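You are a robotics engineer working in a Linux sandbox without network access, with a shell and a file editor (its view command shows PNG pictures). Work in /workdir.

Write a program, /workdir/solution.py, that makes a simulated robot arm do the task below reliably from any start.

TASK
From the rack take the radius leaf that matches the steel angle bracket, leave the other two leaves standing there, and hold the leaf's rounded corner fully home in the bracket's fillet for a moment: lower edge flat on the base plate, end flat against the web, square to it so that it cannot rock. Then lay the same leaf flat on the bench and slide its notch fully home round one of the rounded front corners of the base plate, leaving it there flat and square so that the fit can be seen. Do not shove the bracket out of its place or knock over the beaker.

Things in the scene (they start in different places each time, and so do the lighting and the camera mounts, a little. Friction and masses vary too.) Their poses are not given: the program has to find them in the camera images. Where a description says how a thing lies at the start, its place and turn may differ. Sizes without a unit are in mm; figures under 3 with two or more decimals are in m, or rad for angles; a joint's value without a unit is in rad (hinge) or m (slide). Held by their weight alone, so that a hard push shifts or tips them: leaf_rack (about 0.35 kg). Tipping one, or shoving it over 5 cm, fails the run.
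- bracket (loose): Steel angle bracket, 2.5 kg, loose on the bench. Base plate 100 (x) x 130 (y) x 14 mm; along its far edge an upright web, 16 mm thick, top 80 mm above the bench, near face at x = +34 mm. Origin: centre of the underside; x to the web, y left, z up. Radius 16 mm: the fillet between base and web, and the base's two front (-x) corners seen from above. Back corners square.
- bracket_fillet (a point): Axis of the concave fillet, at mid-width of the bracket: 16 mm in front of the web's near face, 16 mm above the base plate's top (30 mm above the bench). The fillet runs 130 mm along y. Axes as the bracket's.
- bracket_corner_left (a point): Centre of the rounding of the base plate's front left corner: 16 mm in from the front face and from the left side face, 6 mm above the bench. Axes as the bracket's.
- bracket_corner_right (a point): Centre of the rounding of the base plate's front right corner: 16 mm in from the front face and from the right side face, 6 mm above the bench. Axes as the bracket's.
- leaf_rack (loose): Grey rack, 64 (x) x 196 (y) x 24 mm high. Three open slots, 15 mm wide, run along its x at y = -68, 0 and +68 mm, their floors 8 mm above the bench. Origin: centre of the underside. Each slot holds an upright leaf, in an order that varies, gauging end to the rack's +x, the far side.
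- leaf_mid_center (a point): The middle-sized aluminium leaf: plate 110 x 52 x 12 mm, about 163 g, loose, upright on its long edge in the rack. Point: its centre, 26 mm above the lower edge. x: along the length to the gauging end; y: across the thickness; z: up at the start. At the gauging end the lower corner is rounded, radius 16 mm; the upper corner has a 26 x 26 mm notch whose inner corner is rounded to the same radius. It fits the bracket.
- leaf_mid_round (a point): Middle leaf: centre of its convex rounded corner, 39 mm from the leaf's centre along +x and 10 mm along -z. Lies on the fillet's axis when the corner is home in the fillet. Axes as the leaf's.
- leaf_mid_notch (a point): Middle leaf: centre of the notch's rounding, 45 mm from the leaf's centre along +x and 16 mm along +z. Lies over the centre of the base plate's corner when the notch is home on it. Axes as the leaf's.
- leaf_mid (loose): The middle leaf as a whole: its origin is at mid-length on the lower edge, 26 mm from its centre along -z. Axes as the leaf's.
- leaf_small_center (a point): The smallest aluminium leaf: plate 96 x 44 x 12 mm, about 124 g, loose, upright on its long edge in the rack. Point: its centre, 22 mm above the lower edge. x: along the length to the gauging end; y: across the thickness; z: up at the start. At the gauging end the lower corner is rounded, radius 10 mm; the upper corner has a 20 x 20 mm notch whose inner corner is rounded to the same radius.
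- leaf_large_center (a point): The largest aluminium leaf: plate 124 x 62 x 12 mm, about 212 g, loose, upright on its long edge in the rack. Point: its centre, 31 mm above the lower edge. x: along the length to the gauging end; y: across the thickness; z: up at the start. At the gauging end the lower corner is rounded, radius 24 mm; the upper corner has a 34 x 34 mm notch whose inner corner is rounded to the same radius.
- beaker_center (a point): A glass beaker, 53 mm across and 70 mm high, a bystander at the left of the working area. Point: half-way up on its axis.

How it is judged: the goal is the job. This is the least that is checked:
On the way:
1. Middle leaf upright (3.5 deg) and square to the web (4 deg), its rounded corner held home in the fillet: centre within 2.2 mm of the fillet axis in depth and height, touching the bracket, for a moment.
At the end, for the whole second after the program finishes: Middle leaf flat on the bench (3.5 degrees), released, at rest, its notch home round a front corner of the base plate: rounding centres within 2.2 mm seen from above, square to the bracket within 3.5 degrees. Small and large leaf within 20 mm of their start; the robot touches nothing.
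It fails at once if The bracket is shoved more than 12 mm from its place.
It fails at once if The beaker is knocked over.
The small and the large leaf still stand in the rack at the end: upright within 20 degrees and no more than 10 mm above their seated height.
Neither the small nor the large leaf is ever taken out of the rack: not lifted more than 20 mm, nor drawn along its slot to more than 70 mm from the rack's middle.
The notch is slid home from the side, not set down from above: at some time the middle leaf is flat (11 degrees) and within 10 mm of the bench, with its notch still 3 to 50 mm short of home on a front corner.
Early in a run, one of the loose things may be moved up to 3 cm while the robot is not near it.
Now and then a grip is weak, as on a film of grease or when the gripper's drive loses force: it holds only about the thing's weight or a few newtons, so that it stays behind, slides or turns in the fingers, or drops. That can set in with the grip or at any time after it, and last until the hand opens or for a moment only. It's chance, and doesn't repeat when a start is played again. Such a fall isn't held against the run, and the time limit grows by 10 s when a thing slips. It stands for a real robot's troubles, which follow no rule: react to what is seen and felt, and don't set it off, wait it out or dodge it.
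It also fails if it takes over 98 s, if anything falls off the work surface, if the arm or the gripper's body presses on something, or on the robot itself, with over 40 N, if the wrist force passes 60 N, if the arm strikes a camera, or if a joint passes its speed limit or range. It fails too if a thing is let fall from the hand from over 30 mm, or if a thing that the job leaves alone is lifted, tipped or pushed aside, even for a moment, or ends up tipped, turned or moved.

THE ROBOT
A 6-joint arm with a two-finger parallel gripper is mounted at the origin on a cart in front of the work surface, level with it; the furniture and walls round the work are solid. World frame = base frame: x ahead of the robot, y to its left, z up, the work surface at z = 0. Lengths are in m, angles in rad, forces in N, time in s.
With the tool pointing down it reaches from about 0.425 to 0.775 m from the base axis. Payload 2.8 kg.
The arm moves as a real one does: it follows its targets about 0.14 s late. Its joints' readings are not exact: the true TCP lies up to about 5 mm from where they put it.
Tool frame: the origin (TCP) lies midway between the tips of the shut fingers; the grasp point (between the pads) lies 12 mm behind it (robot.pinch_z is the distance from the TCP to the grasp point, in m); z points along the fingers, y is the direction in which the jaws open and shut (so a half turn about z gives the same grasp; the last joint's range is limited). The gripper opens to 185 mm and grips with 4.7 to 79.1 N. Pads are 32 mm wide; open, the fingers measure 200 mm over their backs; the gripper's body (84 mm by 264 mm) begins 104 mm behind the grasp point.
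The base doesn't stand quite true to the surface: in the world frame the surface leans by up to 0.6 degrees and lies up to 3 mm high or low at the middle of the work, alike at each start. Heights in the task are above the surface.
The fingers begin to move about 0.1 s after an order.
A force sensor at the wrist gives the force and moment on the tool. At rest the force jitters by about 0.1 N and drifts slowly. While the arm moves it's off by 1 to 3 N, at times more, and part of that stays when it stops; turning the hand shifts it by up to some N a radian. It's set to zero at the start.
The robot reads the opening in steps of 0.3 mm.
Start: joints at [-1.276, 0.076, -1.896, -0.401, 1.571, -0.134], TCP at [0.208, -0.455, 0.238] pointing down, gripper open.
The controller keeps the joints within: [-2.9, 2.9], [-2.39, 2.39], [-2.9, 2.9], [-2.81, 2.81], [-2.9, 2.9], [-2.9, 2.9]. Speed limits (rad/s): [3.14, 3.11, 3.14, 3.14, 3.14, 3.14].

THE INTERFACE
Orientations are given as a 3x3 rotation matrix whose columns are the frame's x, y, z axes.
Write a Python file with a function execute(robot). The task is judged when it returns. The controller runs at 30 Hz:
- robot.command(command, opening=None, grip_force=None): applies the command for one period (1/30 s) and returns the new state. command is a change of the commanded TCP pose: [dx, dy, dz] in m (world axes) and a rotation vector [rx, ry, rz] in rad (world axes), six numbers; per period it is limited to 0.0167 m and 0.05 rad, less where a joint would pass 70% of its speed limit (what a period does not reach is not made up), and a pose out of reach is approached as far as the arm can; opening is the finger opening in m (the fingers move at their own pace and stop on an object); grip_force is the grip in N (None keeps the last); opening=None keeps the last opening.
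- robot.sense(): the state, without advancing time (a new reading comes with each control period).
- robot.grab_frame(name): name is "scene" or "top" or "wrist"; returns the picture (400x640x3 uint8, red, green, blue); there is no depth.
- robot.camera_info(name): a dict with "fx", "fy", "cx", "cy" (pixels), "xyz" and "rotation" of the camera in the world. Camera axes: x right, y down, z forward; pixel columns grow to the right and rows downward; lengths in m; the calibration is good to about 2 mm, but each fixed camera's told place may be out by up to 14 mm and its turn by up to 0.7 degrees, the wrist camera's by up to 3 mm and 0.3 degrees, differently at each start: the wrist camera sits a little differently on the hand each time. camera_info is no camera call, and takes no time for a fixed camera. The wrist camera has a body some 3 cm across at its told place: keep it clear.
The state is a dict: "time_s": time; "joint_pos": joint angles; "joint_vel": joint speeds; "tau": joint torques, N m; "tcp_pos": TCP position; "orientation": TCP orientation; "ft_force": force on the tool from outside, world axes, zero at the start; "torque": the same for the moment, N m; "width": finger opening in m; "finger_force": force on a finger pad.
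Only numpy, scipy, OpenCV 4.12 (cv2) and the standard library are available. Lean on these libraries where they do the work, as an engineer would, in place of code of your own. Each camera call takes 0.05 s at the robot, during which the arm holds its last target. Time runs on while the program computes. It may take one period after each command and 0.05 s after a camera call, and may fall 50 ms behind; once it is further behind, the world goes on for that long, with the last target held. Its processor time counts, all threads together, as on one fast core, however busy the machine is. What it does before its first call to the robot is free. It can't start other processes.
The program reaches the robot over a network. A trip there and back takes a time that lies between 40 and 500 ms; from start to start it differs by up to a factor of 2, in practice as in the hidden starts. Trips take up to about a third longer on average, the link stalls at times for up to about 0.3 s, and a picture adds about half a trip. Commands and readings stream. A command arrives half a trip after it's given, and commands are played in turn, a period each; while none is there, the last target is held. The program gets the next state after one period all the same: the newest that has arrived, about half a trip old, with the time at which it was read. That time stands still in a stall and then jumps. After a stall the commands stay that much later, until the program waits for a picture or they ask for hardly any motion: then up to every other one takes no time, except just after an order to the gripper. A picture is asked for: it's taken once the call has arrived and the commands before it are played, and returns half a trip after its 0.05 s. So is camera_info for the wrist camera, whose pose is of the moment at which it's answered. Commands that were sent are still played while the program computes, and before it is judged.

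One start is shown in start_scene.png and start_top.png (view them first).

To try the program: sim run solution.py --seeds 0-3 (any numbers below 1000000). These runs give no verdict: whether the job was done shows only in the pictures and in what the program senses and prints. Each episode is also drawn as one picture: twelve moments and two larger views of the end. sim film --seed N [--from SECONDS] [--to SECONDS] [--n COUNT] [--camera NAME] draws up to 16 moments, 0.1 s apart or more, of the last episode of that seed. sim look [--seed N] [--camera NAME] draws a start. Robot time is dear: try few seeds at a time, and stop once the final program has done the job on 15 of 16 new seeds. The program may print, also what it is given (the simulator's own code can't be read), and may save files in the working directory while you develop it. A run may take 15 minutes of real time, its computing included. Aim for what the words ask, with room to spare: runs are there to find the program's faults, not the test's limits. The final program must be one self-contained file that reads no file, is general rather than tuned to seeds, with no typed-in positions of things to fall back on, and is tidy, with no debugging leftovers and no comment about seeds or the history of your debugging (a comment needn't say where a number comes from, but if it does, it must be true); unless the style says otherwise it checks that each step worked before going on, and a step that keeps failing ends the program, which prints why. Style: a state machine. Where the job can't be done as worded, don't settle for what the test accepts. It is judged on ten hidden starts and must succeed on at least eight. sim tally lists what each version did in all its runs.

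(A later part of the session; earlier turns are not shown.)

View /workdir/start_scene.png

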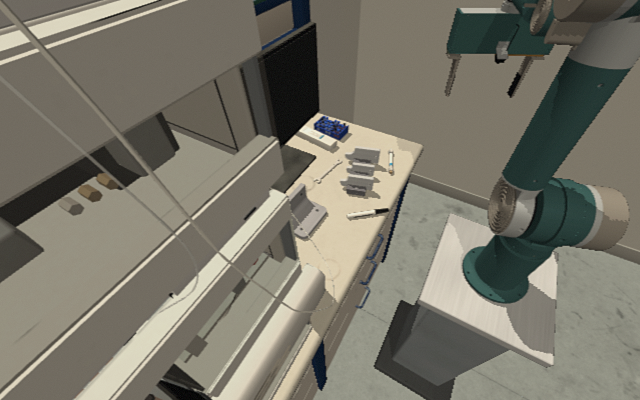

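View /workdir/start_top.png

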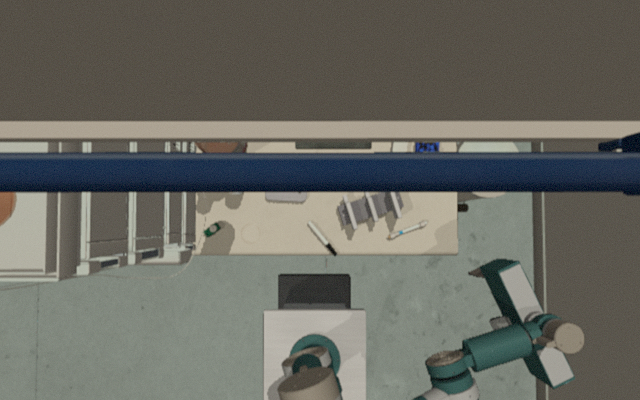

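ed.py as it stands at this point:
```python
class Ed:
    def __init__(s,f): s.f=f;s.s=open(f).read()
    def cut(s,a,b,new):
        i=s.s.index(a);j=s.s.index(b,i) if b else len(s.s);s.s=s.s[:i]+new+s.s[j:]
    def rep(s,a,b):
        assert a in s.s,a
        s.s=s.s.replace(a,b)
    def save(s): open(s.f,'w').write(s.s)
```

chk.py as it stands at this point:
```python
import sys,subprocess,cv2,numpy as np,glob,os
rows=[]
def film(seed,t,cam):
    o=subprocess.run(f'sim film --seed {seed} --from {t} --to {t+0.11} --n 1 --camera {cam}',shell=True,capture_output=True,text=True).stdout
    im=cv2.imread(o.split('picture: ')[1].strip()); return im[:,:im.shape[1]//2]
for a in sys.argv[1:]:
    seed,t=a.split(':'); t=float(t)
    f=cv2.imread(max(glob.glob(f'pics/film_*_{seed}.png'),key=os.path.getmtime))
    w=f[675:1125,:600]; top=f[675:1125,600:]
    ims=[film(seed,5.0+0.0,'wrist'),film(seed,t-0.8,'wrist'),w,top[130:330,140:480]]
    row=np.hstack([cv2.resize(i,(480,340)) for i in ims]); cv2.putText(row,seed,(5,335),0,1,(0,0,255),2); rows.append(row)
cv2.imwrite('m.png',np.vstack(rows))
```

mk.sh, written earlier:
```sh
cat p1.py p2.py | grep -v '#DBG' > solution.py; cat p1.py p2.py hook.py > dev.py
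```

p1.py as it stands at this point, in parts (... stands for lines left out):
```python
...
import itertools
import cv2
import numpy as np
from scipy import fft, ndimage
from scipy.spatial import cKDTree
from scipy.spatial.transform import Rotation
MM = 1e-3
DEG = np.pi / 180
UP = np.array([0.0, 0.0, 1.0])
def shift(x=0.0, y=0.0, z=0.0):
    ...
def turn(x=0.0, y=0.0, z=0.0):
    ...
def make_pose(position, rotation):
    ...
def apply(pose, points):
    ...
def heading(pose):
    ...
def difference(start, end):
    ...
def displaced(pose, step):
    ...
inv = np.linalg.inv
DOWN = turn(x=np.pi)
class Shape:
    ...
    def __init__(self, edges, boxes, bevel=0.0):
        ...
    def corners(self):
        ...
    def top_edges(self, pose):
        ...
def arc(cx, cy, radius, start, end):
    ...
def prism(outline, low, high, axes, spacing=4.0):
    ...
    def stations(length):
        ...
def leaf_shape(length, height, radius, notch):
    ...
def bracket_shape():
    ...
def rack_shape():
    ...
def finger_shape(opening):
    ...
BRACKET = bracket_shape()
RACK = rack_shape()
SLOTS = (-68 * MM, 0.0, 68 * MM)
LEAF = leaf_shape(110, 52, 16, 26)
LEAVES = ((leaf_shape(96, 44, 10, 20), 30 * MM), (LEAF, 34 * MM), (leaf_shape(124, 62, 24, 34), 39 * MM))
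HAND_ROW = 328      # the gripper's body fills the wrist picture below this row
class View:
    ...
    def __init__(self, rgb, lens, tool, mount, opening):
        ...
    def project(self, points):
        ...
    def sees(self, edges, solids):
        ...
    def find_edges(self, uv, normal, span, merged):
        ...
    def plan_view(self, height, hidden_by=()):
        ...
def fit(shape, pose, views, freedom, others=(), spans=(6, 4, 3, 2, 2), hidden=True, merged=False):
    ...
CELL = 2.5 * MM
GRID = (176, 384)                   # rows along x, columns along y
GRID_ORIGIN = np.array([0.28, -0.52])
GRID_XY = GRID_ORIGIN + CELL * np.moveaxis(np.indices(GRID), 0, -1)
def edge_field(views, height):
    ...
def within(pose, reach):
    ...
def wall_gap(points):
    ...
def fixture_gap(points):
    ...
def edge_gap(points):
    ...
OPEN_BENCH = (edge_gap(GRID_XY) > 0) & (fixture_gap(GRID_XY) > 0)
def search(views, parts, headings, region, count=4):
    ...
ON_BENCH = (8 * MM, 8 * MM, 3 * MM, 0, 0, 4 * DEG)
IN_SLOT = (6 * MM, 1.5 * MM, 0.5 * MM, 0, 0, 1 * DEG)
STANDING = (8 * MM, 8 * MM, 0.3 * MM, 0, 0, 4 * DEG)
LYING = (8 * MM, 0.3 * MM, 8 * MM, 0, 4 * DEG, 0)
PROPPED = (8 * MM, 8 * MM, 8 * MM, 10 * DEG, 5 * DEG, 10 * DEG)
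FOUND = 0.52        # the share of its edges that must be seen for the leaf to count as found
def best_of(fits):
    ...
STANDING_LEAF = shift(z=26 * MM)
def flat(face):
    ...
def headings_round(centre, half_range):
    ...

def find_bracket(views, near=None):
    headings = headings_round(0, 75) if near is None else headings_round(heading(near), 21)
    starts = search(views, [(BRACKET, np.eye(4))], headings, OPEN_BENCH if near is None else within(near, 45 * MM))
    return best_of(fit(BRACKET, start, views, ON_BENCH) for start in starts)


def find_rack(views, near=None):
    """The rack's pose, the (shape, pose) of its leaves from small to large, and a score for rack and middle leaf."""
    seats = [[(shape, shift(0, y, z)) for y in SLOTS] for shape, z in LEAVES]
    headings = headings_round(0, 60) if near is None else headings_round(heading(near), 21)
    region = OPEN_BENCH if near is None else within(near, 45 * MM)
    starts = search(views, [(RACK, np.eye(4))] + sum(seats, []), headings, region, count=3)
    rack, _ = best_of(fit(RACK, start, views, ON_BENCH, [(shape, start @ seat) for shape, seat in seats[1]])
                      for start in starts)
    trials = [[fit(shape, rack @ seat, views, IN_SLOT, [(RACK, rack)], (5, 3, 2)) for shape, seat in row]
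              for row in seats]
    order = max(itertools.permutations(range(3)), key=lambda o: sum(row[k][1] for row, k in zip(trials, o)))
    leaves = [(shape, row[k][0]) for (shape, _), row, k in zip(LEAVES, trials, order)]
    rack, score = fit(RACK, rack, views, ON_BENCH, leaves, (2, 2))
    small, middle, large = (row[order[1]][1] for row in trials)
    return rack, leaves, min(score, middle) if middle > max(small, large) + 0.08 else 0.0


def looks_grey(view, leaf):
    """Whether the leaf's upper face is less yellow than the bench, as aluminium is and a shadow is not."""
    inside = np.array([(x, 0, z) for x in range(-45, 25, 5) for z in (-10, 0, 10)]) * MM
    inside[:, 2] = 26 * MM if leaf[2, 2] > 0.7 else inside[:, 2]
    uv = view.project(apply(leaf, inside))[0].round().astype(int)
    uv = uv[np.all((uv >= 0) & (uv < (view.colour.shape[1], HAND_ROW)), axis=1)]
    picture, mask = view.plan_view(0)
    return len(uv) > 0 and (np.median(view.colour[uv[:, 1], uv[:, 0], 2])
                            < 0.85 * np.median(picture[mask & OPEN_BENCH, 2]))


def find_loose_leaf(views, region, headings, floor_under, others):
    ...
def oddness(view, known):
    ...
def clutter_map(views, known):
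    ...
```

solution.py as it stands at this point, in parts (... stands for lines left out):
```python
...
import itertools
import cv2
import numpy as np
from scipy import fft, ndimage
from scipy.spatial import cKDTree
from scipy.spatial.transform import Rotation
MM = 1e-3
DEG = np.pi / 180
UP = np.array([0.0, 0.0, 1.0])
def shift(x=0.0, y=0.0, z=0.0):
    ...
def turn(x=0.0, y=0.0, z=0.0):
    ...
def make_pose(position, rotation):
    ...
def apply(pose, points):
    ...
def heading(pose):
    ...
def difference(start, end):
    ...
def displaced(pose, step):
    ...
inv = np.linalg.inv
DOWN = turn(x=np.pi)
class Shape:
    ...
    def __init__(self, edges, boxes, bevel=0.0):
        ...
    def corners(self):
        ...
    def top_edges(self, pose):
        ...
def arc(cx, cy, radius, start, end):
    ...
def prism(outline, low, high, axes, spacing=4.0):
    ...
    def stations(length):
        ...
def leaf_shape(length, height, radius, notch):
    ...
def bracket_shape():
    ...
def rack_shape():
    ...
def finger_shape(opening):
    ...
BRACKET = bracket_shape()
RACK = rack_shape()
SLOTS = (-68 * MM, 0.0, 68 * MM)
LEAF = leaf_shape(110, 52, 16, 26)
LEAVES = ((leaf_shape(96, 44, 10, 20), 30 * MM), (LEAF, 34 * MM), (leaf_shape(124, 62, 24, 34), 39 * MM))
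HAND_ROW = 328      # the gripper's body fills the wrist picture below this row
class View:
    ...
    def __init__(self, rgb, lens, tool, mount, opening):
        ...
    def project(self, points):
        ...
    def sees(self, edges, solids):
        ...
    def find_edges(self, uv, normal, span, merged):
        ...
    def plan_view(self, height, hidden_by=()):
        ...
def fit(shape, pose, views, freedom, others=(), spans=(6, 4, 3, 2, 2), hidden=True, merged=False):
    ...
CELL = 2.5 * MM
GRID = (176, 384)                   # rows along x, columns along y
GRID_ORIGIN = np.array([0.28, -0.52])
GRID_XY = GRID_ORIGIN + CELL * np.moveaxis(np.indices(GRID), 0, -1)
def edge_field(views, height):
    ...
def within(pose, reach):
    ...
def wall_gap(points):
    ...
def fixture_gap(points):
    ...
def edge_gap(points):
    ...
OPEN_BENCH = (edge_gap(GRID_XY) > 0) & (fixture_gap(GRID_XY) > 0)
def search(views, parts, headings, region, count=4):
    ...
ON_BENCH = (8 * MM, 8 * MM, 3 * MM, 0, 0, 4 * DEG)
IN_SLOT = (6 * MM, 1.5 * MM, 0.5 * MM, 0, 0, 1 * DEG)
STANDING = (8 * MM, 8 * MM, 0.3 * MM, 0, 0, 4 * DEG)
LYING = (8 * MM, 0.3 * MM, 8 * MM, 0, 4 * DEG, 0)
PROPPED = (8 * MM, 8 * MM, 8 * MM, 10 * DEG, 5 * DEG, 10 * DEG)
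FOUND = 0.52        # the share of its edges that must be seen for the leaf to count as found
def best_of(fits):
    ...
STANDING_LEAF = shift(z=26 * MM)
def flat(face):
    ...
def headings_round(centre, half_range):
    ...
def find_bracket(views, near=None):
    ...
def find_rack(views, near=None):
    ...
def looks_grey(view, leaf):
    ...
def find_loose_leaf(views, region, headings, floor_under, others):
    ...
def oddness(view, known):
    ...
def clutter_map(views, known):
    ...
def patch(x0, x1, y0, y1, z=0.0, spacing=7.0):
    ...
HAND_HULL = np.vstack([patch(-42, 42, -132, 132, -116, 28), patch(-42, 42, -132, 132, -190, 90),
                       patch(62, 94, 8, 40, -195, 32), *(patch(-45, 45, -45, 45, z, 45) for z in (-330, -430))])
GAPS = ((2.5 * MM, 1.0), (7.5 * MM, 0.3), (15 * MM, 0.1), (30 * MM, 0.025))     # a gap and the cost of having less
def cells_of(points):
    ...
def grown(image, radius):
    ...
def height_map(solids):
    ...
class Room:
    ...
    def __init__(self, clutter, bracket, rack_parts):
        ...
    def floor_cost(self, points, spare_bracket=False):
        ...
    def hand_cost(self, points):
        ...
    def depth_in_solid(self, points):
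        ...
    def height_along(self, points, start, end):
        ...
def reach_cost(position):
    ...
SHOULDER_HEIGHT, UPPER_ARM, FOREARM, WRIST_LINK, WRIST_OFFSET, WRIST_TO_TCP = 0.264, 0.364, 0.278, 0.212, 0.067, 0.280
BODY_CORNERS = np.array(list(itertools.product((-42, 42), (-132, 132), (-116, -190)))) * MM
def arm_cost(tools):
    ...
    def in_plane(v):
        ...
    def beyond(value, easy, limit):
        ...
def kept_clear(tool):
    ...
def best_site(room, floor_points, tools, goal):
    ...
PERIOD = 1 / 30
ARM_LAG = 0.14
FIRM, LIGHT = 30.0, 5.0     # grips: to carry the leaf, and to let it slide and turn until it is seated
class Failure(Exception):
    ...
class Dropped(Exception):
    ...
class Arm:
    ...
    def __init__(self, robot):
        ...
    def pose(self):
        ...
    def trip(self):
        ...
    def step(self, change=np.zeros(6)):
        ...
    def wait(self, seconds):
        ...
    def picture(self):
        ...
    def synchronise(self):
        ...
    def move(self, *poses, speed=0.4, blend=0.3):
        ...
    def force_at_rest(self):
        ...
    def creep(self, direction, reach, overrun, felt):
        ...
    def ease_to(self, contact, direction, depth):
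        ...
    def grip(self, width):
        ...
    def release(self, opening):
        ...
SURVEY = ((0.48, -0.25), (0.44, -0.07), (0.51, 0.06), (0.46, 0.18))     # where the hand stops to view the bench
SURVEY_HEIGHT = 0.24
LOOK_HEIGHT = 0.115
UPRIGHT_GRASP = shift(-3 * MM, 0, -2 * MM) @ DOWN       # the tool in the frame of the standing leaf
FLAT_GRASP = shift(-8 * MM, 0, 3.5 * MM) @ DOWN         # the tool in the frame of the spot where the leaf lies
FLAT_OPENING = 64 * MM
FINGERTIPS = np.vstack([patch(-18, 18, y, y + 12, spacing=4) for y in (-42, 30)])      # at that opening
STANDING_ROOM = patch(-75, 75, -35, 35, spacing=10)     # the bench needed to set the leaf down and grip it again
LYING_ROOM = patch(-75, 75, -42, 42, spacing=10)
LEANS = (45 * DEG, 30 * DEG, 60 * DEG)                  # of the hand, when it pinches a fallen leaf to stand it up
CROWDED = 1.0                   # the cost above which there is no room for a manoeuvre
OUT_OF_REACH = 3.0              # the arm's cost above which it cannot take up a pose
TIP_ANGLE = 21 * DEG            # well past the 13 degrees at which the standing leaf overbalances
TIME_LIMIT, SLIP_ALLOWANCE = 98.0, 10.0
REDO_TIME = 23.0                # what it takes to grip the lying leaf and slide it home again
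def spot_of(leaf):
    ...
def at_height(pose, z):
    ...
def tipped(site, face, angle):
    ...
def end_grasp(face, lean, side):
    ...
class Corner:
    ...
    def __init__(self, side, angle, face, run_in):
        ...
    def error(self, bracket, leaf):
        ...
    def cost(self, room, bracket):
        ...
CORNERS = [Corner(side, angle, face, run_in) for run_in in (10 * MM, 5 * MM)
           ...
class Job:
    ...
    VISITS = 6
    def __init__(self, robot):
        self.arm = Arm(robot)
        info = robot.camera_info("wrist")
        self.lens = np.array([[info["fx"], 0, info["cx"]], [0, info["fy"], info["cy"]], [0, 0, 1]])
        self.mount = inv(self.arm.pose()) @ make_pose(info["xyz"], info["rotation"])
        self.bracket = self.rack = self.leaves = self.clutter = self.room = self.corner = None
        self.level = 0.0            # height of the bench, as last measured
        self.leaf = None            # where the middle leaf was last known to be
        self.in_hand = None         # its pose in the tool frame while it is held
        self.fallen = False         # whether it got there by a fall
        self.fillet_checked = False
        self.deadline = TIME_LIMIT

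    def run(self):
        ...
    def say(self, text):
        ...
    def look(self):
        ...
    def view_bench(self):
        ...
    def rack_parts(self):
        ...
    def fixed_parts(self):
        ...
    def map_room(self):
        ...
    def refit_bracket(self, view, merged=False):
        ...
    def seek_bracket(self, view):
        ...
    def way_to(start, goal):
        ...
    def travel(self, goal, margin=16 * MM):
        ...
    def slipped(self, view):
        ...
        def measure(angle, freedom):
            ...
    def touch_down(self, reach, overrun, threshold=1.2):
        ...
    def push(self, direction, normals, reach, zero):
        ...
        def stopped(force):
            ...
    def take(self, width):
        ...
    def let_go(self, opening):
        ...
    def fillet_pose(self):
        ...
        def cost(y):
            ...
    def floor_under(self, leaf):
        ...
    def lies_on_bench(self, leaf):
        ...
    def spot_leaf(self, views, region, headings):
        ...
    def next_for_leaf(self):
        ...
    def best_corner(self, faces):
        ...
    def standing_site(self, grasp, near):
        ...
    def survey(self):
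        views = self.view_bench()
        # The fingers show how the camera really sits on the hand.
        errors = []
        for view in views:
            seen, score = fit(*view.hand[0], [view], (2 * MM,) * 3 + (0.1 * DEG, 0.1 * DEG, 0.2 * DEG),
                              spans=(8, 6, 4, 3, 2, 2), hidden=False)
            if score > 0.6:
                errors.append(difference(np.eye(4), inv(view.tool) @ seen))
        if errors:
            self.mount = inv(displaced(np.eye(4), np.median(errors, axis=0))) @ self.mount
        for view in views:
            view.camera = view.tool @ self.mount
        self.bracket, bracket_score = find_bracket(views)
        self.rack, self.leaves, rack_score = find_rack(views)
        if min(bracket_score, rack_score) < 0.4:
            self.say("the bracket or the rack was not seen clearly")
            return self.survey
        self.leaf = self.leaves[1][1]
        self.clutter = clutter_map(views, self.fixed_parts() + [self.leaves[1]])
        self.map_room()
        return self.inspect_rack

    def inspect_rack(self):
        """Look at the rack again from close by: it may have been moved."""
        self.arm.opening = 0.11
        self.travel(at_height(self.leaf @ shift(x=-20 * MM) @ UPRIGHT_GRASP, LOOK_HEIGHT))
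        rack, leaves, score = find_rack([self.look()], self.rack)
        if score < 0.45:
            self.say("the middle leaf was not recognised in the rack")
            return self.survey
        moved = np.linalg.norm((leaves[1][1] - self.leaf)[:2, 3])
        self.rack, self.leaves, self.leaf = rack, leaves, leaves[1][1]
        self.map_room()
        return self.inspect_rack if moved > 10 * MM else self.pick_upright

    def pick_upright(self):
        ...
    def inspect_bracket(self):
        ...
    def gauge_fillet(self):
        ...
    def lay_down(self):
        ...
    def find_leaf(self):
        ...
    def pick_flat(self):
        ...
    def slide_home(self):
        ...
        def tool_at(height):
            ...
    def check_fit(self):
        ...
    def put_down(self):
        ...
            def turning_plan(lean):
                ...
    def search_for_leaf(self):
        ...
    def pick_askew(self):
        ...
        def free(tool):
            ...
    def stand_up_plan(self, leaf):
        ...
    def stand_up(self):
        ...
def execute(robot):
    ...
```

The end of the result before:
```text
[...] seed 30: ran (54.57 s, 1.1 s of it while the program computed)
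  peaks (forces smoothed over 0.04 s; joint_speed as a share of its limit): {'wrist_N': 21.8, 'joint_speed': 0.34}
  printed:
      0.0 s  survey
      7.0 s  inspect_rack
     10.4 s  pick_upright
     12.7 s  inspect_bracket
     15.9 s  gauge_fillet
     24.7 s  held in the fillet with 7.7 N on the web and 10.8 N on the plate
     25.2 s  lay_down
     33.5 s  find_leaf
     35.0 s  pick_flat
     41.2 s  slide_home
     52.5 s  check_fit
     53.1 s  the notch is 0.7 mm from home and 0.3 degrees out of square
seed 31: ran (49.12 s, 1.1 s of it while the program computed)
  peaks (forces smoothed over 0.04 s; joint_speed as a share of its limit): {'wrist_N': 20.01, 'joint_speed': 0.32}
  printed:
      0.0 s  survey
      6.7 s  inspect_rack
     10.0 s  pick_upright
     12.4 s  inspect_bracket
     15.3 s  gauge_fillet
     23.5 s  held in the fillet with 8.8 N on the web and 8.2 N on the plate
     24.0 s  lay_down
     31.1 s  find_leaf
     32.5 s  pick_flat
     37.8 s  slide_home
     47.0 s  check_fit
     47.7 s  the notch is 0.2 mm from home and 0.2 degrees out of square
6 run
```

```bash
cd /workdir && cat dev.py - > devC.py <<'F'
_ir = Job.inspect_rack
def inspect_rack(self):
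    _ir(self); return None
Job.inspect_rack = inspect_rack
F
sim run devC.py --seeds 25,27,29 | grep -v drawn; cat show.py
```

```text
seed 25: ran (11.93 s, 0.87 s of it while the program computed)
  peaks (forces smoothed over 0.04 s; joint_speed as a share of its limit): {'wrist_N': 2.12, 'joint_speed': 0.28}
  printed:
    tag 384097
      0.0 s  survey
        [555.33  83.11  -5.88] 10.1 0.72 [ 516.42 -210.16   -4.44] 0.72 trip 0.27
      7.0 s  inspect_rack
        [ 515.42 -211.92   -2.04] 0.0 [ 524.72 -279.04   32.16]
     10.4 s  the middle leaf was not recognised in the rack
seed 27: ran (11.28 s, 0.82 s of it while the program computed)
  peaks (forces smoothed over 0.04 s; joint_speed as a share of its limit): {'wrist_N': 2.12, 'joint_speed': 0.25}
  printed:
    tag 396080
      0.0 s  survey
        [536.76 148.88  -3.27] 19.7 0.79 [ 484.46 -138.01   -4.15] 0.76 trip 0.25
      6.8 s  inspect_rack
        [ 484.16 -138.69   -0.98] 0.0 [ 470.75 -205.09   33.08]
      9.8 s  the middle leaf was not recognised in the rack
seed 29: ran (11.91 s, 0.8 s of it while the program computed)
  peaks (forces smoothed over 0.04 s; joint_speed as a share of its limit): {'wrist_N': 3.37, 'joint_speed': 0.25}
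  printed:
    tag 407983
      0.0 s  survey
        [532.33 186.06  -2.57] -0.8 0.75 [ 496.59 -231.19   -3.39] 0.68 trip 0.28
      7.0 s  inspect_rack
        [ 496.55 -232.82   -0.65] 0.0 [ 487.76 -300.24   33.42]
     10.4 s  the middle leaf was not recognised in the rack
3 run
import sys,pickle
from solution import *
np.set_printoptions(precision=2,suppress=True,linewidth=160)
def mkview(d):
    v=View(d['rgb'],d['lens'],d['tool'],d['mount'],d['width'])
    return v
def draw(im,v,parts,k=2):
    im=cv2.resize(im[:340,:,::-1],None,fx=k,fy=k,interpolation=cv2.INTER_CUBIC)
    for (sh,p),c in zip(parts,[(0,0,255),(0,255,0),(0,255,255)]):
        e=sh.edges@p[:3,:3].T;e[:,0]+=p[:3,3]
        uv,_=v.project(e[v.sees(e,parts+v.hand),0])
        for q in uv: cv2.circle(im,tuple(np.round((q+.5)*k-.5).astype(int)),1,c,-1)
    return im
if __name__=='__main__':
    L=pickle.load(open(f'd/run_{sys.argv[1]}.pkl','rb'));ims=[]
    for d in L['views'][int(sys.argv[2]):][:9]:
        v=mkview(d);parts=[(BRACKET,d['bracket'])] if d['bracket'] is not None else []
        if d['in_hand'] is not None: parts.append((LEAF,d['tool']@d['in_hand']))
        elif d['leaf'] is not None: parts.append((LEAF,d['leaf']))
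        im=draw(d['rgb'],v,parts)[:,280:920].copy();cv2.putText(im,'%.1f'%d['t'],(5,25),0,.8,(0,255,255),2);ims.append(im)
    while len(ims)%3: ims.append(ims[0]*0)
    cv2.imwrite('m.png',np.vstack([np.hstack(ims[i:i+3]) for i in range(0,len(ims),3)]))
```

```bash
cd /workdir && cat > rk.py <<'E'
from show import *
import glob
ims=[]
for f in sorted(glob.glob('d/run_*.pkl')):
    L=pickle.load(open(f,'rb'))
    V=[mkview(d) for d in L['views'][:5]]
    for v in V[:4]: v.camera=v.tool@L['views'][4]['mount']
    out=[]
    rack0=None
    for views in (V[:4],V[4:]):
        rack,leaves,sc=find_rack(views,rack0); rack0=rack
        seats = [[(shape, shift(0, y, z)) for y in SLOTS] for shape, z in LEAVES]
        T=np.array([[fit(shape, rack @ seat, views, IN_SLOT, [(RACK, rack)], (5, 3, 2))[1] for shape, seat in row] for row in seats])
        tot=sorted(((sum(T[i,k] for i,k in enumerate(o)),o) for o in itertools.permutations(range(3))),reverse=True)
        o=tot[0][1]; other=max(t for t,p in tot if p[1]!=o[1])
        out.append(f'{o} {sc:.2f} slot:{T[:,o[1]]} margin {tot[0][0]-other:.2f}')
    print(f[6:12],' | '.join(out))
    if f[6:12] in('384097','396080','407983'):
        ims.append(draw(L['views'][4]['rgb'],V[4],leaves)[:,200:1000])
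cv2.imwrite('m.png',np.hstack(ims))
E
python3 rk.py
```

View /workdir/m.png

```text
372502 (2, 1, 0) 0.68 slot:[0.44 0.75 0.52] margin 0.64 | (2, 1, 0) 0.73 slot:[0.59 0.73 0.64] margin 0.43
377717 (0, 1, 2) 0.70 slot:[0.46 0.84 0.43] margin 0.67 | (0, 1, 2) 0.00 slot:[0.58 0.76 0.68] margin 0.51
377753 (2, 0, 1) 0.63 slot:[0.36 0.74 0.35] margin 0.84 | (2, 0, 1) 0.71 slot:[0.52 0.72 0.62] margin 0.60
379673 (2, 1, 0) 0.68 slot:[0.41 0.75 0.32] margin 0.74 | (2, 1, 0) 0.71 slot:[0.61 0.74 0.65] margin 0.32
379727 (1, 0, 2) 0.69 slot:[0.37 0.64 0.26] margin 0.44 | (1, 0, 2) 0.71 slot:[0.63 0.75 0.64] margin 0.38
380976 (2, 0, 1) 0.74 slot:[0.48 0.82 0.51] margin 0.67 | (2, 0, 1) 0.79 slot:[0.64 0.79 0.69] margin 0.55
381314 (1, 0, 2) 0.69 slot:[0.39 0.79 0.37] margin 0.79 | (1, 0, 2) 0.80 slot:[0.59 0.8  0.65] margin 0.55
384097 (1, 0, 2) 0.72 slot:[0.39 0.82 0.43] margin 0.85 | (1, 0, 2) 0.00 slot:[0.63 0.74 0.67] margin 0.40
385167 (2, 0, 1) 0.79 slot:[0.45 0.8  0.43] margin 0.81 | (2, 0, 1) 0.86 slot:[0.68 0.87 0.68] margin 0.78
389045 (1, 0, 2) 0.73 slot:[0.4  0.85 0.28] margin 0.89 | (1, 0, 2) 0.79 slot:[0.59 0.79 0.62] margin 0.58
389978 (2, 0, 1) 0.68 slot:[0.46 0.84 0.51] margin 0.72 | (2, 0, 1) 0.72 slot:[0.61 0.82 0.71] margin 0.61
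393402 (1, 0, 2) 0.73 slot:[0.4  0.77 0.35] margin 0.61 | (1, 0, 2) 0.64 slot:[0.58 0.74 0.63] margin 0.59
396080 (2, 0, 1) 0.76 slot:[0.43 0.8  0.43] margin 0.80 | (2, 0, 1) 0.00 slot:[0.59 0.71 0.67] margin 0.57
397259 (1, 2, 0) 0.74 slot:[0.36 0.79 0.37] margin 0.79 | (1, 2, 0) 0.78 slot:[0.55 0.78 0.68] margin 0.42
404712 (0, 1, 2) 0.67 slot:[0.3  0.77 0.37] margin 0.83 | (0, 1, 2) 0.81 slot:[0.68 0.82 0.7 ] margin 0.51
407983 (2, 0, 1) 0.68 slot:[0.38 0.78 0.54] margin 0.64 | (2, 0, 1) 0.00 slot:[0.61 0.76 0.71] margin 0.51
410442 (0, 1, 2) 0.70 slot:[0.41 0.7  0.35] margin 0.69 | (0, 1, 2) 0.00 slot:[0.55 0.61 0.61] margin 0.20
411153 (1, 2, 0) 0.69 slot:[0.41 0.78 0.39] margin 0.75 | (1, 2, 0) 0.76 slot:[0.65 0.76 0.67] margin 0.35
```

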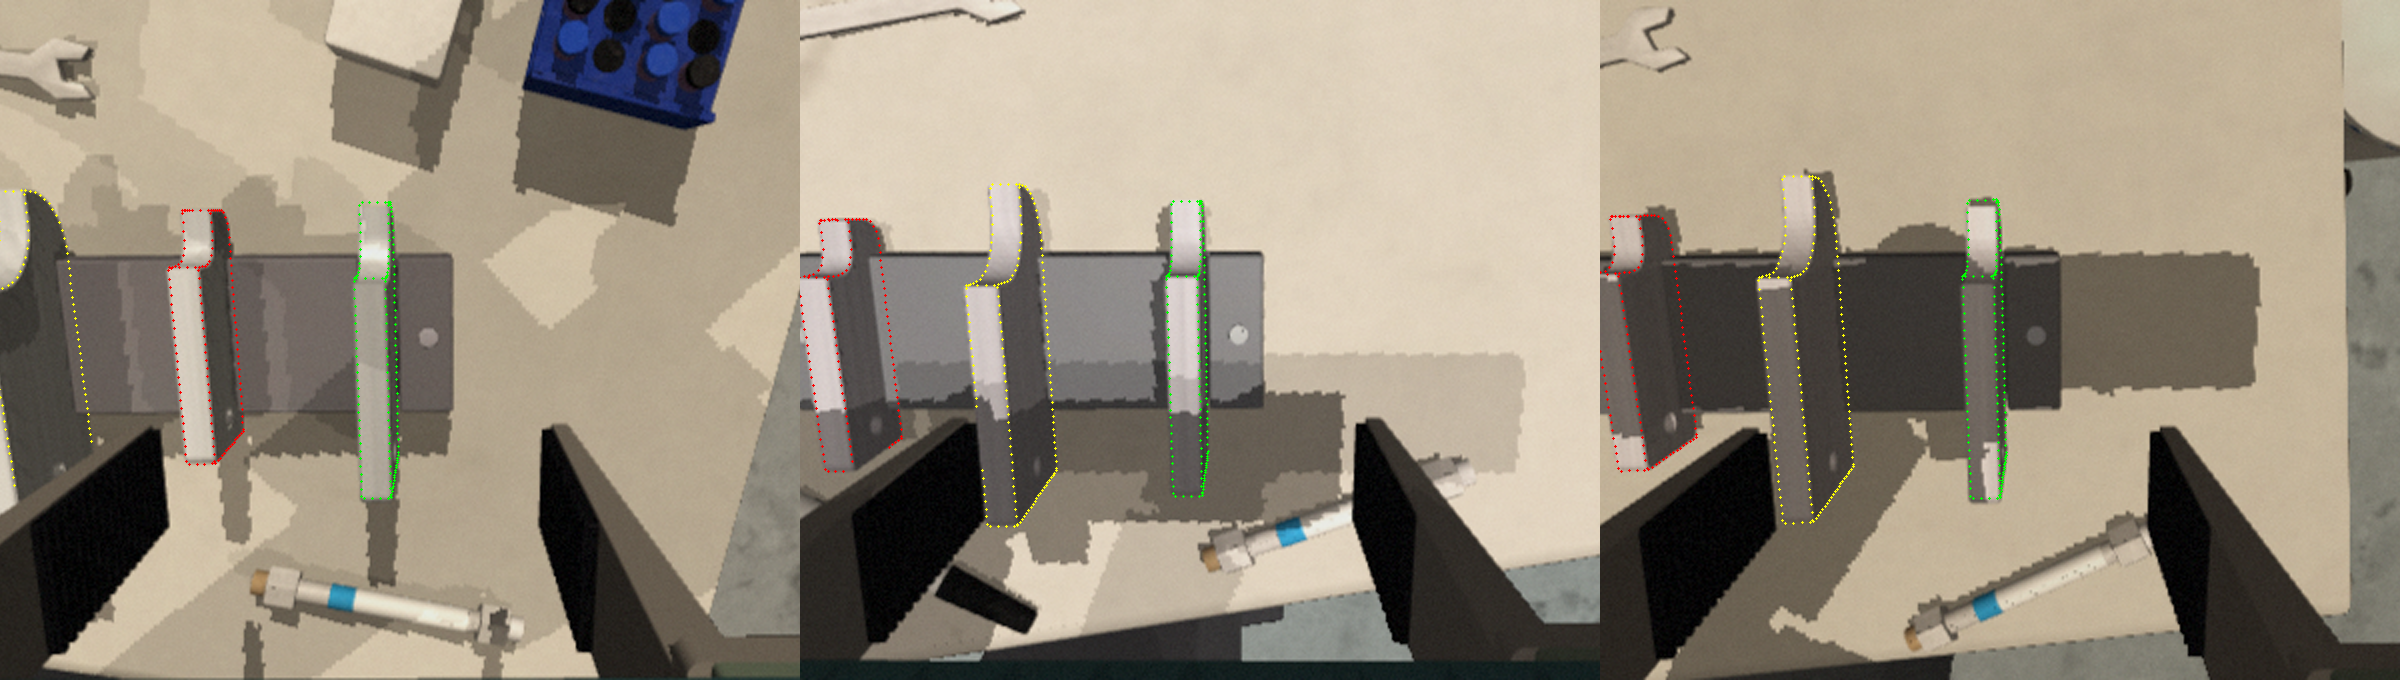

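```bash
cd /workdir && python3 - <<'E'
from ed import Ed
e=Ed('p1.py')
s=open('p1.py').read()
a=s.index('def find_rack('); b=s.index('def looks_grey')
e.rep(s[a:b],'''def find_rack(views, near=None, orders=tuple(itertools.permutations(range(3)))):
    """The rack's pose, the (shape, pose) and the slot of each leaf from small to large, and a score.

    The score is that of the rack or the middle leaf, whichever is worse, and nil if the leaf's slot is in doubt.
    """
    seats = [[(shape, shift(0, y, z)) for y in SLOTS] for shape, z in LEAVES]
    headings = headings_round(0, 60) if near is None else headings_round(heading(near), 21)
    region = OPEN_BENCH if near is None else within(near, 45 * MM)
    starts = search(views, [(RACK, np.eye(4))] + sum(seats, []), headings, region, count=3)
    rack, _ = best_of(fit(RACK, start, views, ON_BENCH, [(shape, start @ seat) for shape, seat in seats[1]])
                      for start in starts)
    trials = [[fit(shape, rack @ seat, views, IN_SLOT, [(RACK, rack)], (5, 3, 2)) for shape, seat in row]
              for row in seats]
    totals = {order: sum(row[slot][1] for row, slot in zip(trials, order)) for order in orders}
    order = max(totals, key=totals.get)
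    rival = max((total for other, total in totals.items() if other[1] != order[1]), default=0.0)
    leaves = [(shape, row[slot][0]) for (shape, _), row, slot in zip(LEAVES, trials, order)]
    rack, score = fit(RACK, rack, views, ON_BENCH, leaves, (2, 2))
    return rack, leaves, order, min(score, trials[1][order[1]][1]) if totals[order] > rival + 0.15 else 0.0


''')
e.save()
e=Ed('p2.py')
e.rep('self.rack, self.leaves, rack_score = find_rack(views)','self.rack, self.leaves, self.order, rack_score = find_rack(views)')
e.rep('rack, leaves, score = find_rack([self.look()], self.rack)','rack, leaves, _, score = find_rack([self.look()], self.rack, [self.order])')
e.rep('self.bracket = self.rack = self.leaves = self.clutter','self.bracket = self.rack = self.leaves = self.order = self.clutter')
e.save()
E
sh mk.sh; cat > rk2.py <<'E'
from show import *
import glob
for f in sorted(glob.glob('d/run_*.pkl')):
    L=pickle.load(open(f,'rb'))
    V=[mkview(d) for d in L['views'][:5]]
    for v in V[:4]: v.camera=v.tool@L['views'][4]['mount']
    r,l,o,s=find_rack(V[:4]); r2,l2,_,s2=find_rack(V[4:],r,[o])
    print(f[6:12],o,round(s,2),round(s2,2),(l2[1][1]-l[1][1])[:3,3]*1e3)
E
python3 rk2.py
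```

```bash
cd /workdir && python3 chk.py 26:23.9 28:22.2 30:24.7 31:23.5
```

View /workdir/m.png

```text
372502 (2, 1, 0) 0.68 0.73 [ 0.27 -0.54  2.65]
377717 (0, 1, 2) 0.7 0.76 [-1.64  1.07  0.06]
377753 (2, 0, 1) 0.63 0.71 [0.65 0.14 2.61]
379673 (2, 1, 0) 0.68 0.71 [1.83 0.27 0.92]
379727 (1, 0, 2) 0.69 0.71 [0.26 0.44 4.4 ]
380976 (2, 0, 1) 0.74 0.79 [ 0.97 -0.46  3.32]
381314 (1, 0, 2) 0.69 0.8 [-0.1   0.15  3.21]
384097 (1, 0, 2) 0.72 0.74 [0.89 0.27 2.04]
385167 (2, 0, 1) 0.79 0.86 [-0.1  -0.61  1.92]
389045 (1, 0, 2) 0.73 0.79 [ 0.26 -1.35  1.26]
389978 (2, 0, 1) 0.68 0.72 [ 0.99 -0.62  4.41]
393402 (1, 0, 2) 0.73 0.64 [-0.68 -0.16  0.79]
396080 (2, 0, 1) 0.76 0.71 [0.22 0.39 2.86]
397259 (1, 2, 0) 0.74 0.78 [0.42 0.19 2.78]
404712 (0, 1, 2) 0.67 0.81 [-0.45  0.54  1.89]
407983 (2, 0, 1) 0.68 0.73 [ 2.14 -0.89  2.42]
410442 (0, 1, 2) 0.7 0.61 [3.56 0.49 2.84]
411153 (1, 2, 0) 0.69 0.76 [ 2.66 -0.24  2.87]
```

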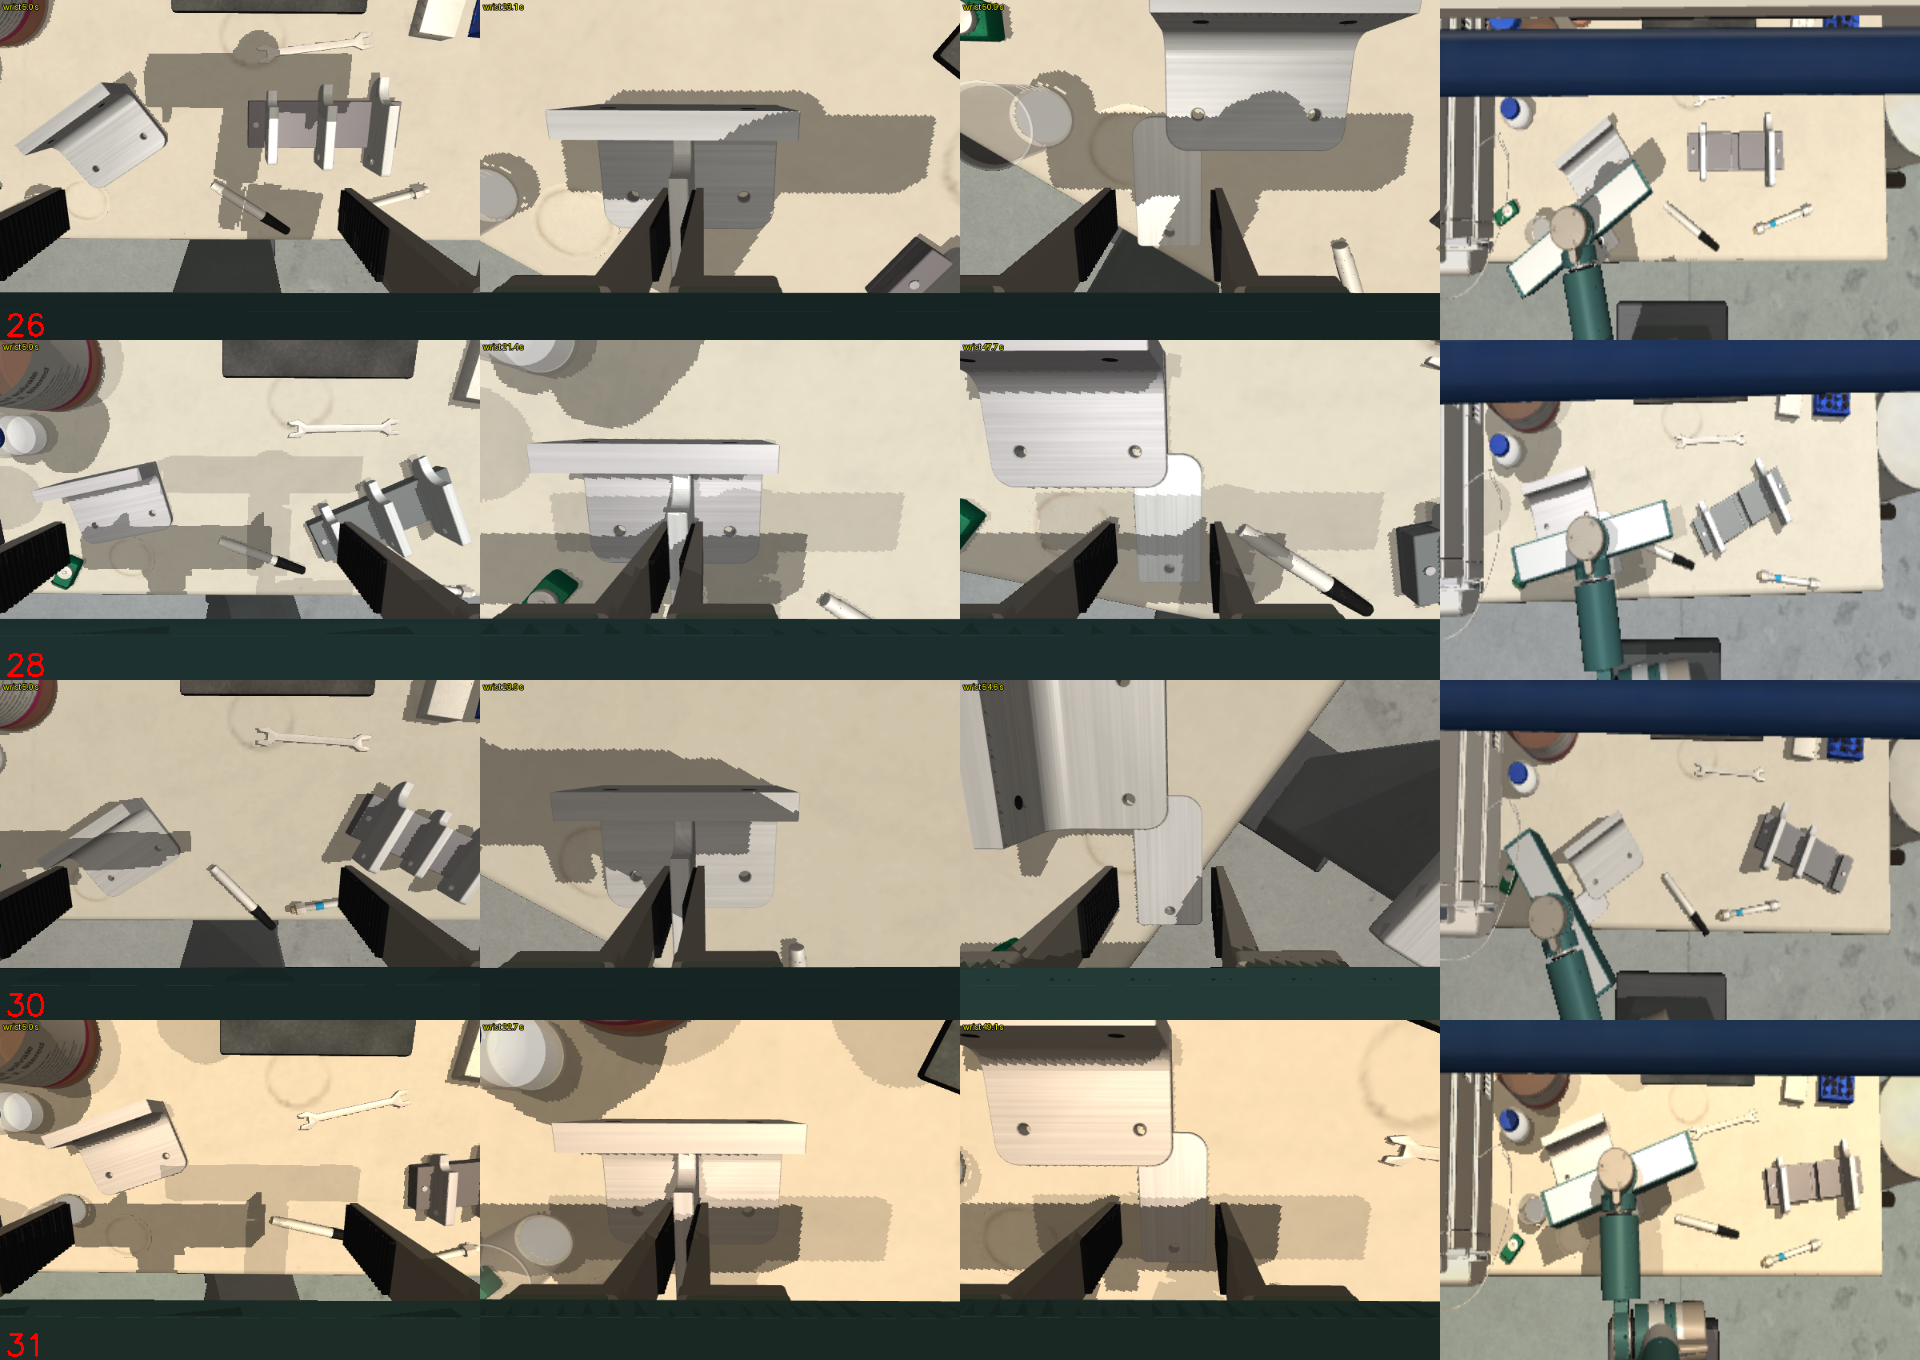

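```bash
cd /workdir && cat > rk3.py <<'E'
from show import *
import glob,time
for f in sorted(glob.glob('d/run_*.pkl')):
    L=pickle.load(open(f,'rb'))
    V=[mkview(d) for d in L['views'][:5]]
    for v in V[:4]: v.camera=v.tool@L['views'][4]['mount']
    r,l,o,s=find_rack(V[:4]); r2,l2,_,s2=find_rack(V[4:],r,[o])
    p=l2[1][1];t=time.time()
    F=[fit(LEAF,p@shift(x*MM),V[4:],IN_SLOT,[(RACK,r2)],(5,3,2)) for x in range(-30,31,5)]
    print(f[6:12],np.array([s for _,s in F]),[round((inv(p)@q)[0,3]*1e3) for q,_ in F],round(time.time()-t,2))
    b=[d['bracket'] for d in L['views'][4:7] if d['bracket'] is not None]
    if len(b)==3: print('      bracket move',(b[2]-b[0])[:2,3]*1e3)
E
python3 rk3.py
```

```text
372502 [0.38 0.38 0.45 0.52 0.57 0.68 0.75 0.59 0.61 0.57 0.52 0.48 0.48] [-29, -26, -20, -16, -9, -4, 0, 3, 12, 14, 20, 26, 33] 0.02
      bracket move [0. 0.]
377717 [0.4  0.42 0.46 0.54 0.57 0.68 0.75 0.71 0.6  0.54 0.56 0.48 0.45] [-29, -26, -20, -12, -8, -3, 0, 2, 8, 15, 19, 26, 33] 0.02
      bracket move [-0.51  0.81]
377753 [0.38 0.37 0.45 0.44 0.54 0.62 0.73 0.66 0.6  0.5  0.5  0.41 0.38] [-29, -24, -16, -16, -10, -4, 0, 2, 4, 17, 17, 26, 30] 0.02
      bracket move [-0.32  2.08]
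379673 [0.5  0.52 0.54 0.57 0.62 0.77 0.75 0.63 0.6  0.51 0.54 0.45 0.39] [-31, -23, -18, -13, -10, -2, 0, 5, 10, 17, 17, 25, 32] 0.02
      bracket move [ 0.13 -0.21]
379727 [0.42 0.44 0.52 0.57 0.6  0.66 0.76 0.7  0.6  0.54 0.51 0.46 0.44] [-29, -26, -16, -11, -10, -4, 0, 2, 8, 14, 19, 26, 29] 0.03
      bracket move [0. 0.]
380976 [0.52 0.54 0.61 0.67 0.69 0.83 0.79 0.68 0.65 0.63 0.56 0.51 0.44] [-30, -25, -19, -14, -9, -2, 0, 6, 9, 13, 18, 25, 30] 0.02
      bracket move [-1.34  0.75]
381314 [0.41 0.46 0.47 0.5  0.66 0.71 0.8  0.76 0.68 0.58 0.55 0.5  0.44] [-29, -26, -19, -13, -5, -2, 0, 2, 7, 14, 20, 26, 31] 0.02
      bracket move [0. 0.]
384097 [0.57 0.57 0.59 0.63 0.63 0.69 0.74 0.67 0.63 0.55 0.55 0.49 0.41] [-28, -24, -21, -16, -10, -4, 0, 4, 9, 16, 19, 25, 32] 0.03
385167 [0.47 0.49 0.52 0.58 0.77 0.88 0.88 0.74 0.68 0.65 0.63 0.57 0.49] [-28, -26, -18, -14, -4, 0, 0, 5, 11, 16, 18, 26, 32] 0.02
      bracket move [-0.78  0.35]
389045 [0.45 0.47 0.45 0.51 0.65 0.78 0.79 0.72 0.59 0.59 0.5  0.45 0.4 ] [-29, -26, -18, -16, -4, 0, 0, 2, 11, 11, 19, 26, 30] 0.03
      bracket move [0. 0.]
389978 [0.5  0.5  0.57 0.58 0.63 0.72 0.81 0.75 0.65 0.59 0.56 0.48 0.49] [-30, -24, -17, -16, -10, -5, 0, 3, 10, 14, 18, 26, 29] 0.02
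      bracket move [-0.98  0.79]
393402 [0.42 0.45 0.47 0.48 0.6  0.61 0.74 0.7  0.57 0.53 0.49 0.45 0.4 ] [-29, -27, -21, -16, -7, -6, 0, 1, 9, 15, 19, 26, 34] 0.03
      bracket move [0. 0.]
396080 [0.48 0.46 0.47 0.5  0.59 0.66 0.76 0.69 0.6  0.59 0.53 0.41 0.45] [-29, -26, -19, -16, -10, -4, 0, 2, 9, 11, 17, 26, 33] 0.02
397259 [0.4  0.42 0.46 0.5  0.57 0.67 0.78 0.74 0.61 0.56 0.52 0.49 0.42] [-29, -26, -19, -16, -10, -4, 0, 2, 11, 16, 23, 26, 32] 0.03
      bracket move [0. 0.]
404712 [0.47 0.5  0.52 0.56 0.66 0.69 0.82 0.81 0.68 0.62 0.6  0.54 0.51] [-29, -24, -20, -16, -8, -6, 0, 2, 11, 14, 19, 25, 28] 0.02
      bracket move [-1.67  1.82]
407983 [0.42 0.45 0.52 0.57 0.68 0.8  0.75 0.67 0.63 0.57 0.52 0.47 0.42] [-31, -25, -18, -14, -7, -2, 0, 5, 9, 14, 20, 24, 30] 0.02
410442 [0.41 0.44 0.5  0.55 0.61 0.72 0.67 0.55 0.54 0.47 0.41 0.42 0.4 ] [-31, -25, -20, -14, -8, -4, -2, 5, 8, 14, 22, 26, 30] 0.03
      bracket move [0. 0.]
411153 [0.5  0.54 0.59 0.65 0.71 0.8  0.8  0.72 0.64 0.59 0.55 0.52 0.46] [-28, -23, -18, -12, -8, -2, -2, 2, 9, 13, 18, 24, 31] 0.02
      bracket move [-0.09  0.04]
```

```bash
cd /workdir && python3 - <<'E'
from ed import Ed
e=Ed('p1.py')
e.rep('''    rack, score = fit(RACK, rack, views, ON_BENCH, leaves, (2, 2))
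    return rack, leaves, order, min(score, trials[1][order[1]][1]) if totals[order] > rival + 0.15 else 0.0
''','''    # The middle leaf may have been pushed along its slot.
    middle, leaf_score = best_of(fit(LEAF, leaves[1][1] @ shift(x * MM), views, IN_SLOT, [(RACK, rack)], (5, 3, 2))
                                 for x in range(-30, 31, 5))
    leaves[1] = LEAF, middle
    rack, score = fit(RACK, rack, views, ON_BENCH, leaves, (2, 2))
    return rack, leaves, order, min(score, leaf_score) if totals[order] > rival + 0.15 else 0.0
''')
e.save()
E
sh mk.sh; python3 rk2.py | awk '{print $5,$6,$7,$8,$9,$10}' | tr '\n' ';'; echo; sim run solution.py --seeds 32-37 | grep -v drawn
```

```text
0.68 0.75 [ 0.36 -0.45 2.66];0.7 0.75 [-1.6 1.12 0.13] ;0.63 0.71 [0.65 0.18 2.54] ;0.68 0.72 [0.04 0.29 1.44] ;0.69 0.71 [-0.11 0.5 4.03] ;0.74 0.8 [-0.74 0.01 3.3 ];0.69 0.8 [-0.06 -0.06 2.89] ;0.72 0.74 [0.94 0.25 1.88] ;0.79 0.86 [-0.17 -0.66 1.58] ;0.73 0.79 [ 0.15 -1.26 1.33];0.68 0.72 [ 0.76 -0.61 4.4;0.73 0.64 [-1.18 -0.01 0.67] ;0.76 0.76 [0.29 0.44 2.73] ;0.74 0.78 [0.47 0.25 3.16] ;0.67 0.81 [-1.61 0.8 1.78] ;0.68 0.73 [-0.03 -0.6 2.33] ;0.71 0.72 [-0.12 -1.05 3.09] ;0.69 0.8 [ 0.55 -1.21 3.38];
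seed 32: ran (72.57 s, 1.65 s of it while the program computed)
  peaks (forces smoothed over 0.04 s; joint_speed as a share of its limit): {'wrist_N': 18.09, 'joint_speed': 0.42}
  printed:
      0.0 s  survey
      7.4 s  inspect_rack
     10.6 s  pick_upright
     13.0 s  inspect_bracket
     15.3 s  gauge_fillet
     24.3 s  held in the fillet with 5.1 N on the web and 0.1 N on the plate
     24.3 s  the leaf is not seated in the fillet
     25.0 s  find_leaf
     26.5 s  pick_upright
     28.3 s  the fingers have no firm hold of the leaf
     28.8 s  find_leaf
     30.5 s  pick_upright
     32.9 s  inspect_bracket
     34.5 s  gauge_fillet
     44.9 s  held in the fillet with 7.4 N on the web and 6.4 N on the plate
     45.4 s  lay_down
     53.7 s  find_leaf
     55.3 s  pick_flat
     61.2 s  slide_home
     70.3 s  check_fit
     71.1 s  the notch is 0.6 mm from home and 0.3 degrees out of square
seed 33: ran (51.08 s, 1.27 s of it while the program computed)
  peaks (forces smoothed over 0.04 s; joint_speed as a share of its limit): {'wrist_N': 15.69, 'joint_speed': 0.36}
  printed:
      0.0 s  survey
      6.6 s  inspect_rack
      9.9 s  pick_upright
     12.2 s  inspect_bracket
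     14.7 s  gauge_fillet
     22.2 s  held in the fillet with 7.8 N on the web and 6.0 N on the plate
     22.7 s  lay_down
     30.0 s  find_leaf
     31.5 s  pick_flat
     37.0 s  slide_home
     49.0 s  check_fit
     49.7 s  the notch is 0.7 mm from home and 0.9 degrees out of square
seed 34: ran (56.85 s, 1.28 s of it while the program computed)
  peaks (forces smoothed over 0.04 s; joint_speed as a share of its limit): {'wrist_N': 18.89, 'joint_speed': 0.35}
  printed:
      0.0 s  survey
      7.2 s  inspect_rack
     10.6 s  pick_upright
     13.1 s  inspect_bracket
     15.8 s  gauge_fillet
     25.7 s  held in the fillet with 6.9 N on the web and 9.2 N on the plate
     26.2 s  lay_down
     33.6 s  find_leaf
     35.5 s  pick_flat
     41.3 s  slide_home
     54.6 s  check_fit
     55.4 s  the notch is 0.3 mm from home and 1.0 degrees out of square
seed 35: ran (56.83 s, 1.3 s of it while the program computed)
  peaks (forces smoothed over 0.04 s; joint_speed as a share of its limit): {'wrist_N': 20.89, 'joint_speed': 0.39}
  printed:
      0.0 s  survey
      7.3 s  inspect_rack
     10.8 s  pick_upright
     13.2 s  inspect_bracket
     15.8 s  gauge_fillet
     25.5 s  held in the fillet with 8.1 N on the web and 10.0 N on the plate
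     26.0 s  lay_down
     34.3 s  find_leaf
     35.9 s  pick_flat
     41.2 s  slide_home
     54.6 s  check_fit
     55.4 s  the notch is 0.6 mm from home and 0.3 degrees out of square
seed 36: ran (50.11 s, 1.21 s of it while the program computed)
  peaks (forces smoothed over 0.04 s; joint_speed as a share of its limit): {'wrist_N': 17.01, 'joint_speed': 0.44}
  printed:
      0.0 s  survey
      6.6 s  inspect_rack
     10.1 s  pick_upright
     12.5 s  inspect_bracket
     14.9 s  gauge_fillet
     23.1 s  held in the fillet with 7.0 N on the web and 8.4 N on the plate
     23.6 s  lay_down
     31.5 s  find_leaf
     33.0 s  pick_flat
     38.4 s  slide_home
     48.1 s  check_fit
     48.7 s  the notch is 0.3 mm from home and 0.3 degrees out of square
seed 37: ran (55.32 s, 1.23 s of it while the program computed)
  peaks (forces smoothed over 0.04 s; joint_speed as a share of its limit): {'wrist_N': 18.4, 'joint_speed': 0.33}
  printed:
      0.0 s  survey
      6.8 s  inspect_rack
     10.0 s  pick_upright
     12.3 s  inspect_bracket
     14.9 s  gauge_fillet
     24.1 s  held in the fillet with 6.6 N on the web and 5.6 N on the plate
     24.5 s  lay_down
     32.2 s  find_leaf
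     33.6 s  pick_flat
     38.9 s  slide_home
     53.2 s  check_fit
     53.9 s  the notch is 0.3 mm from home and 0.2 degrees out of square
6 run
```

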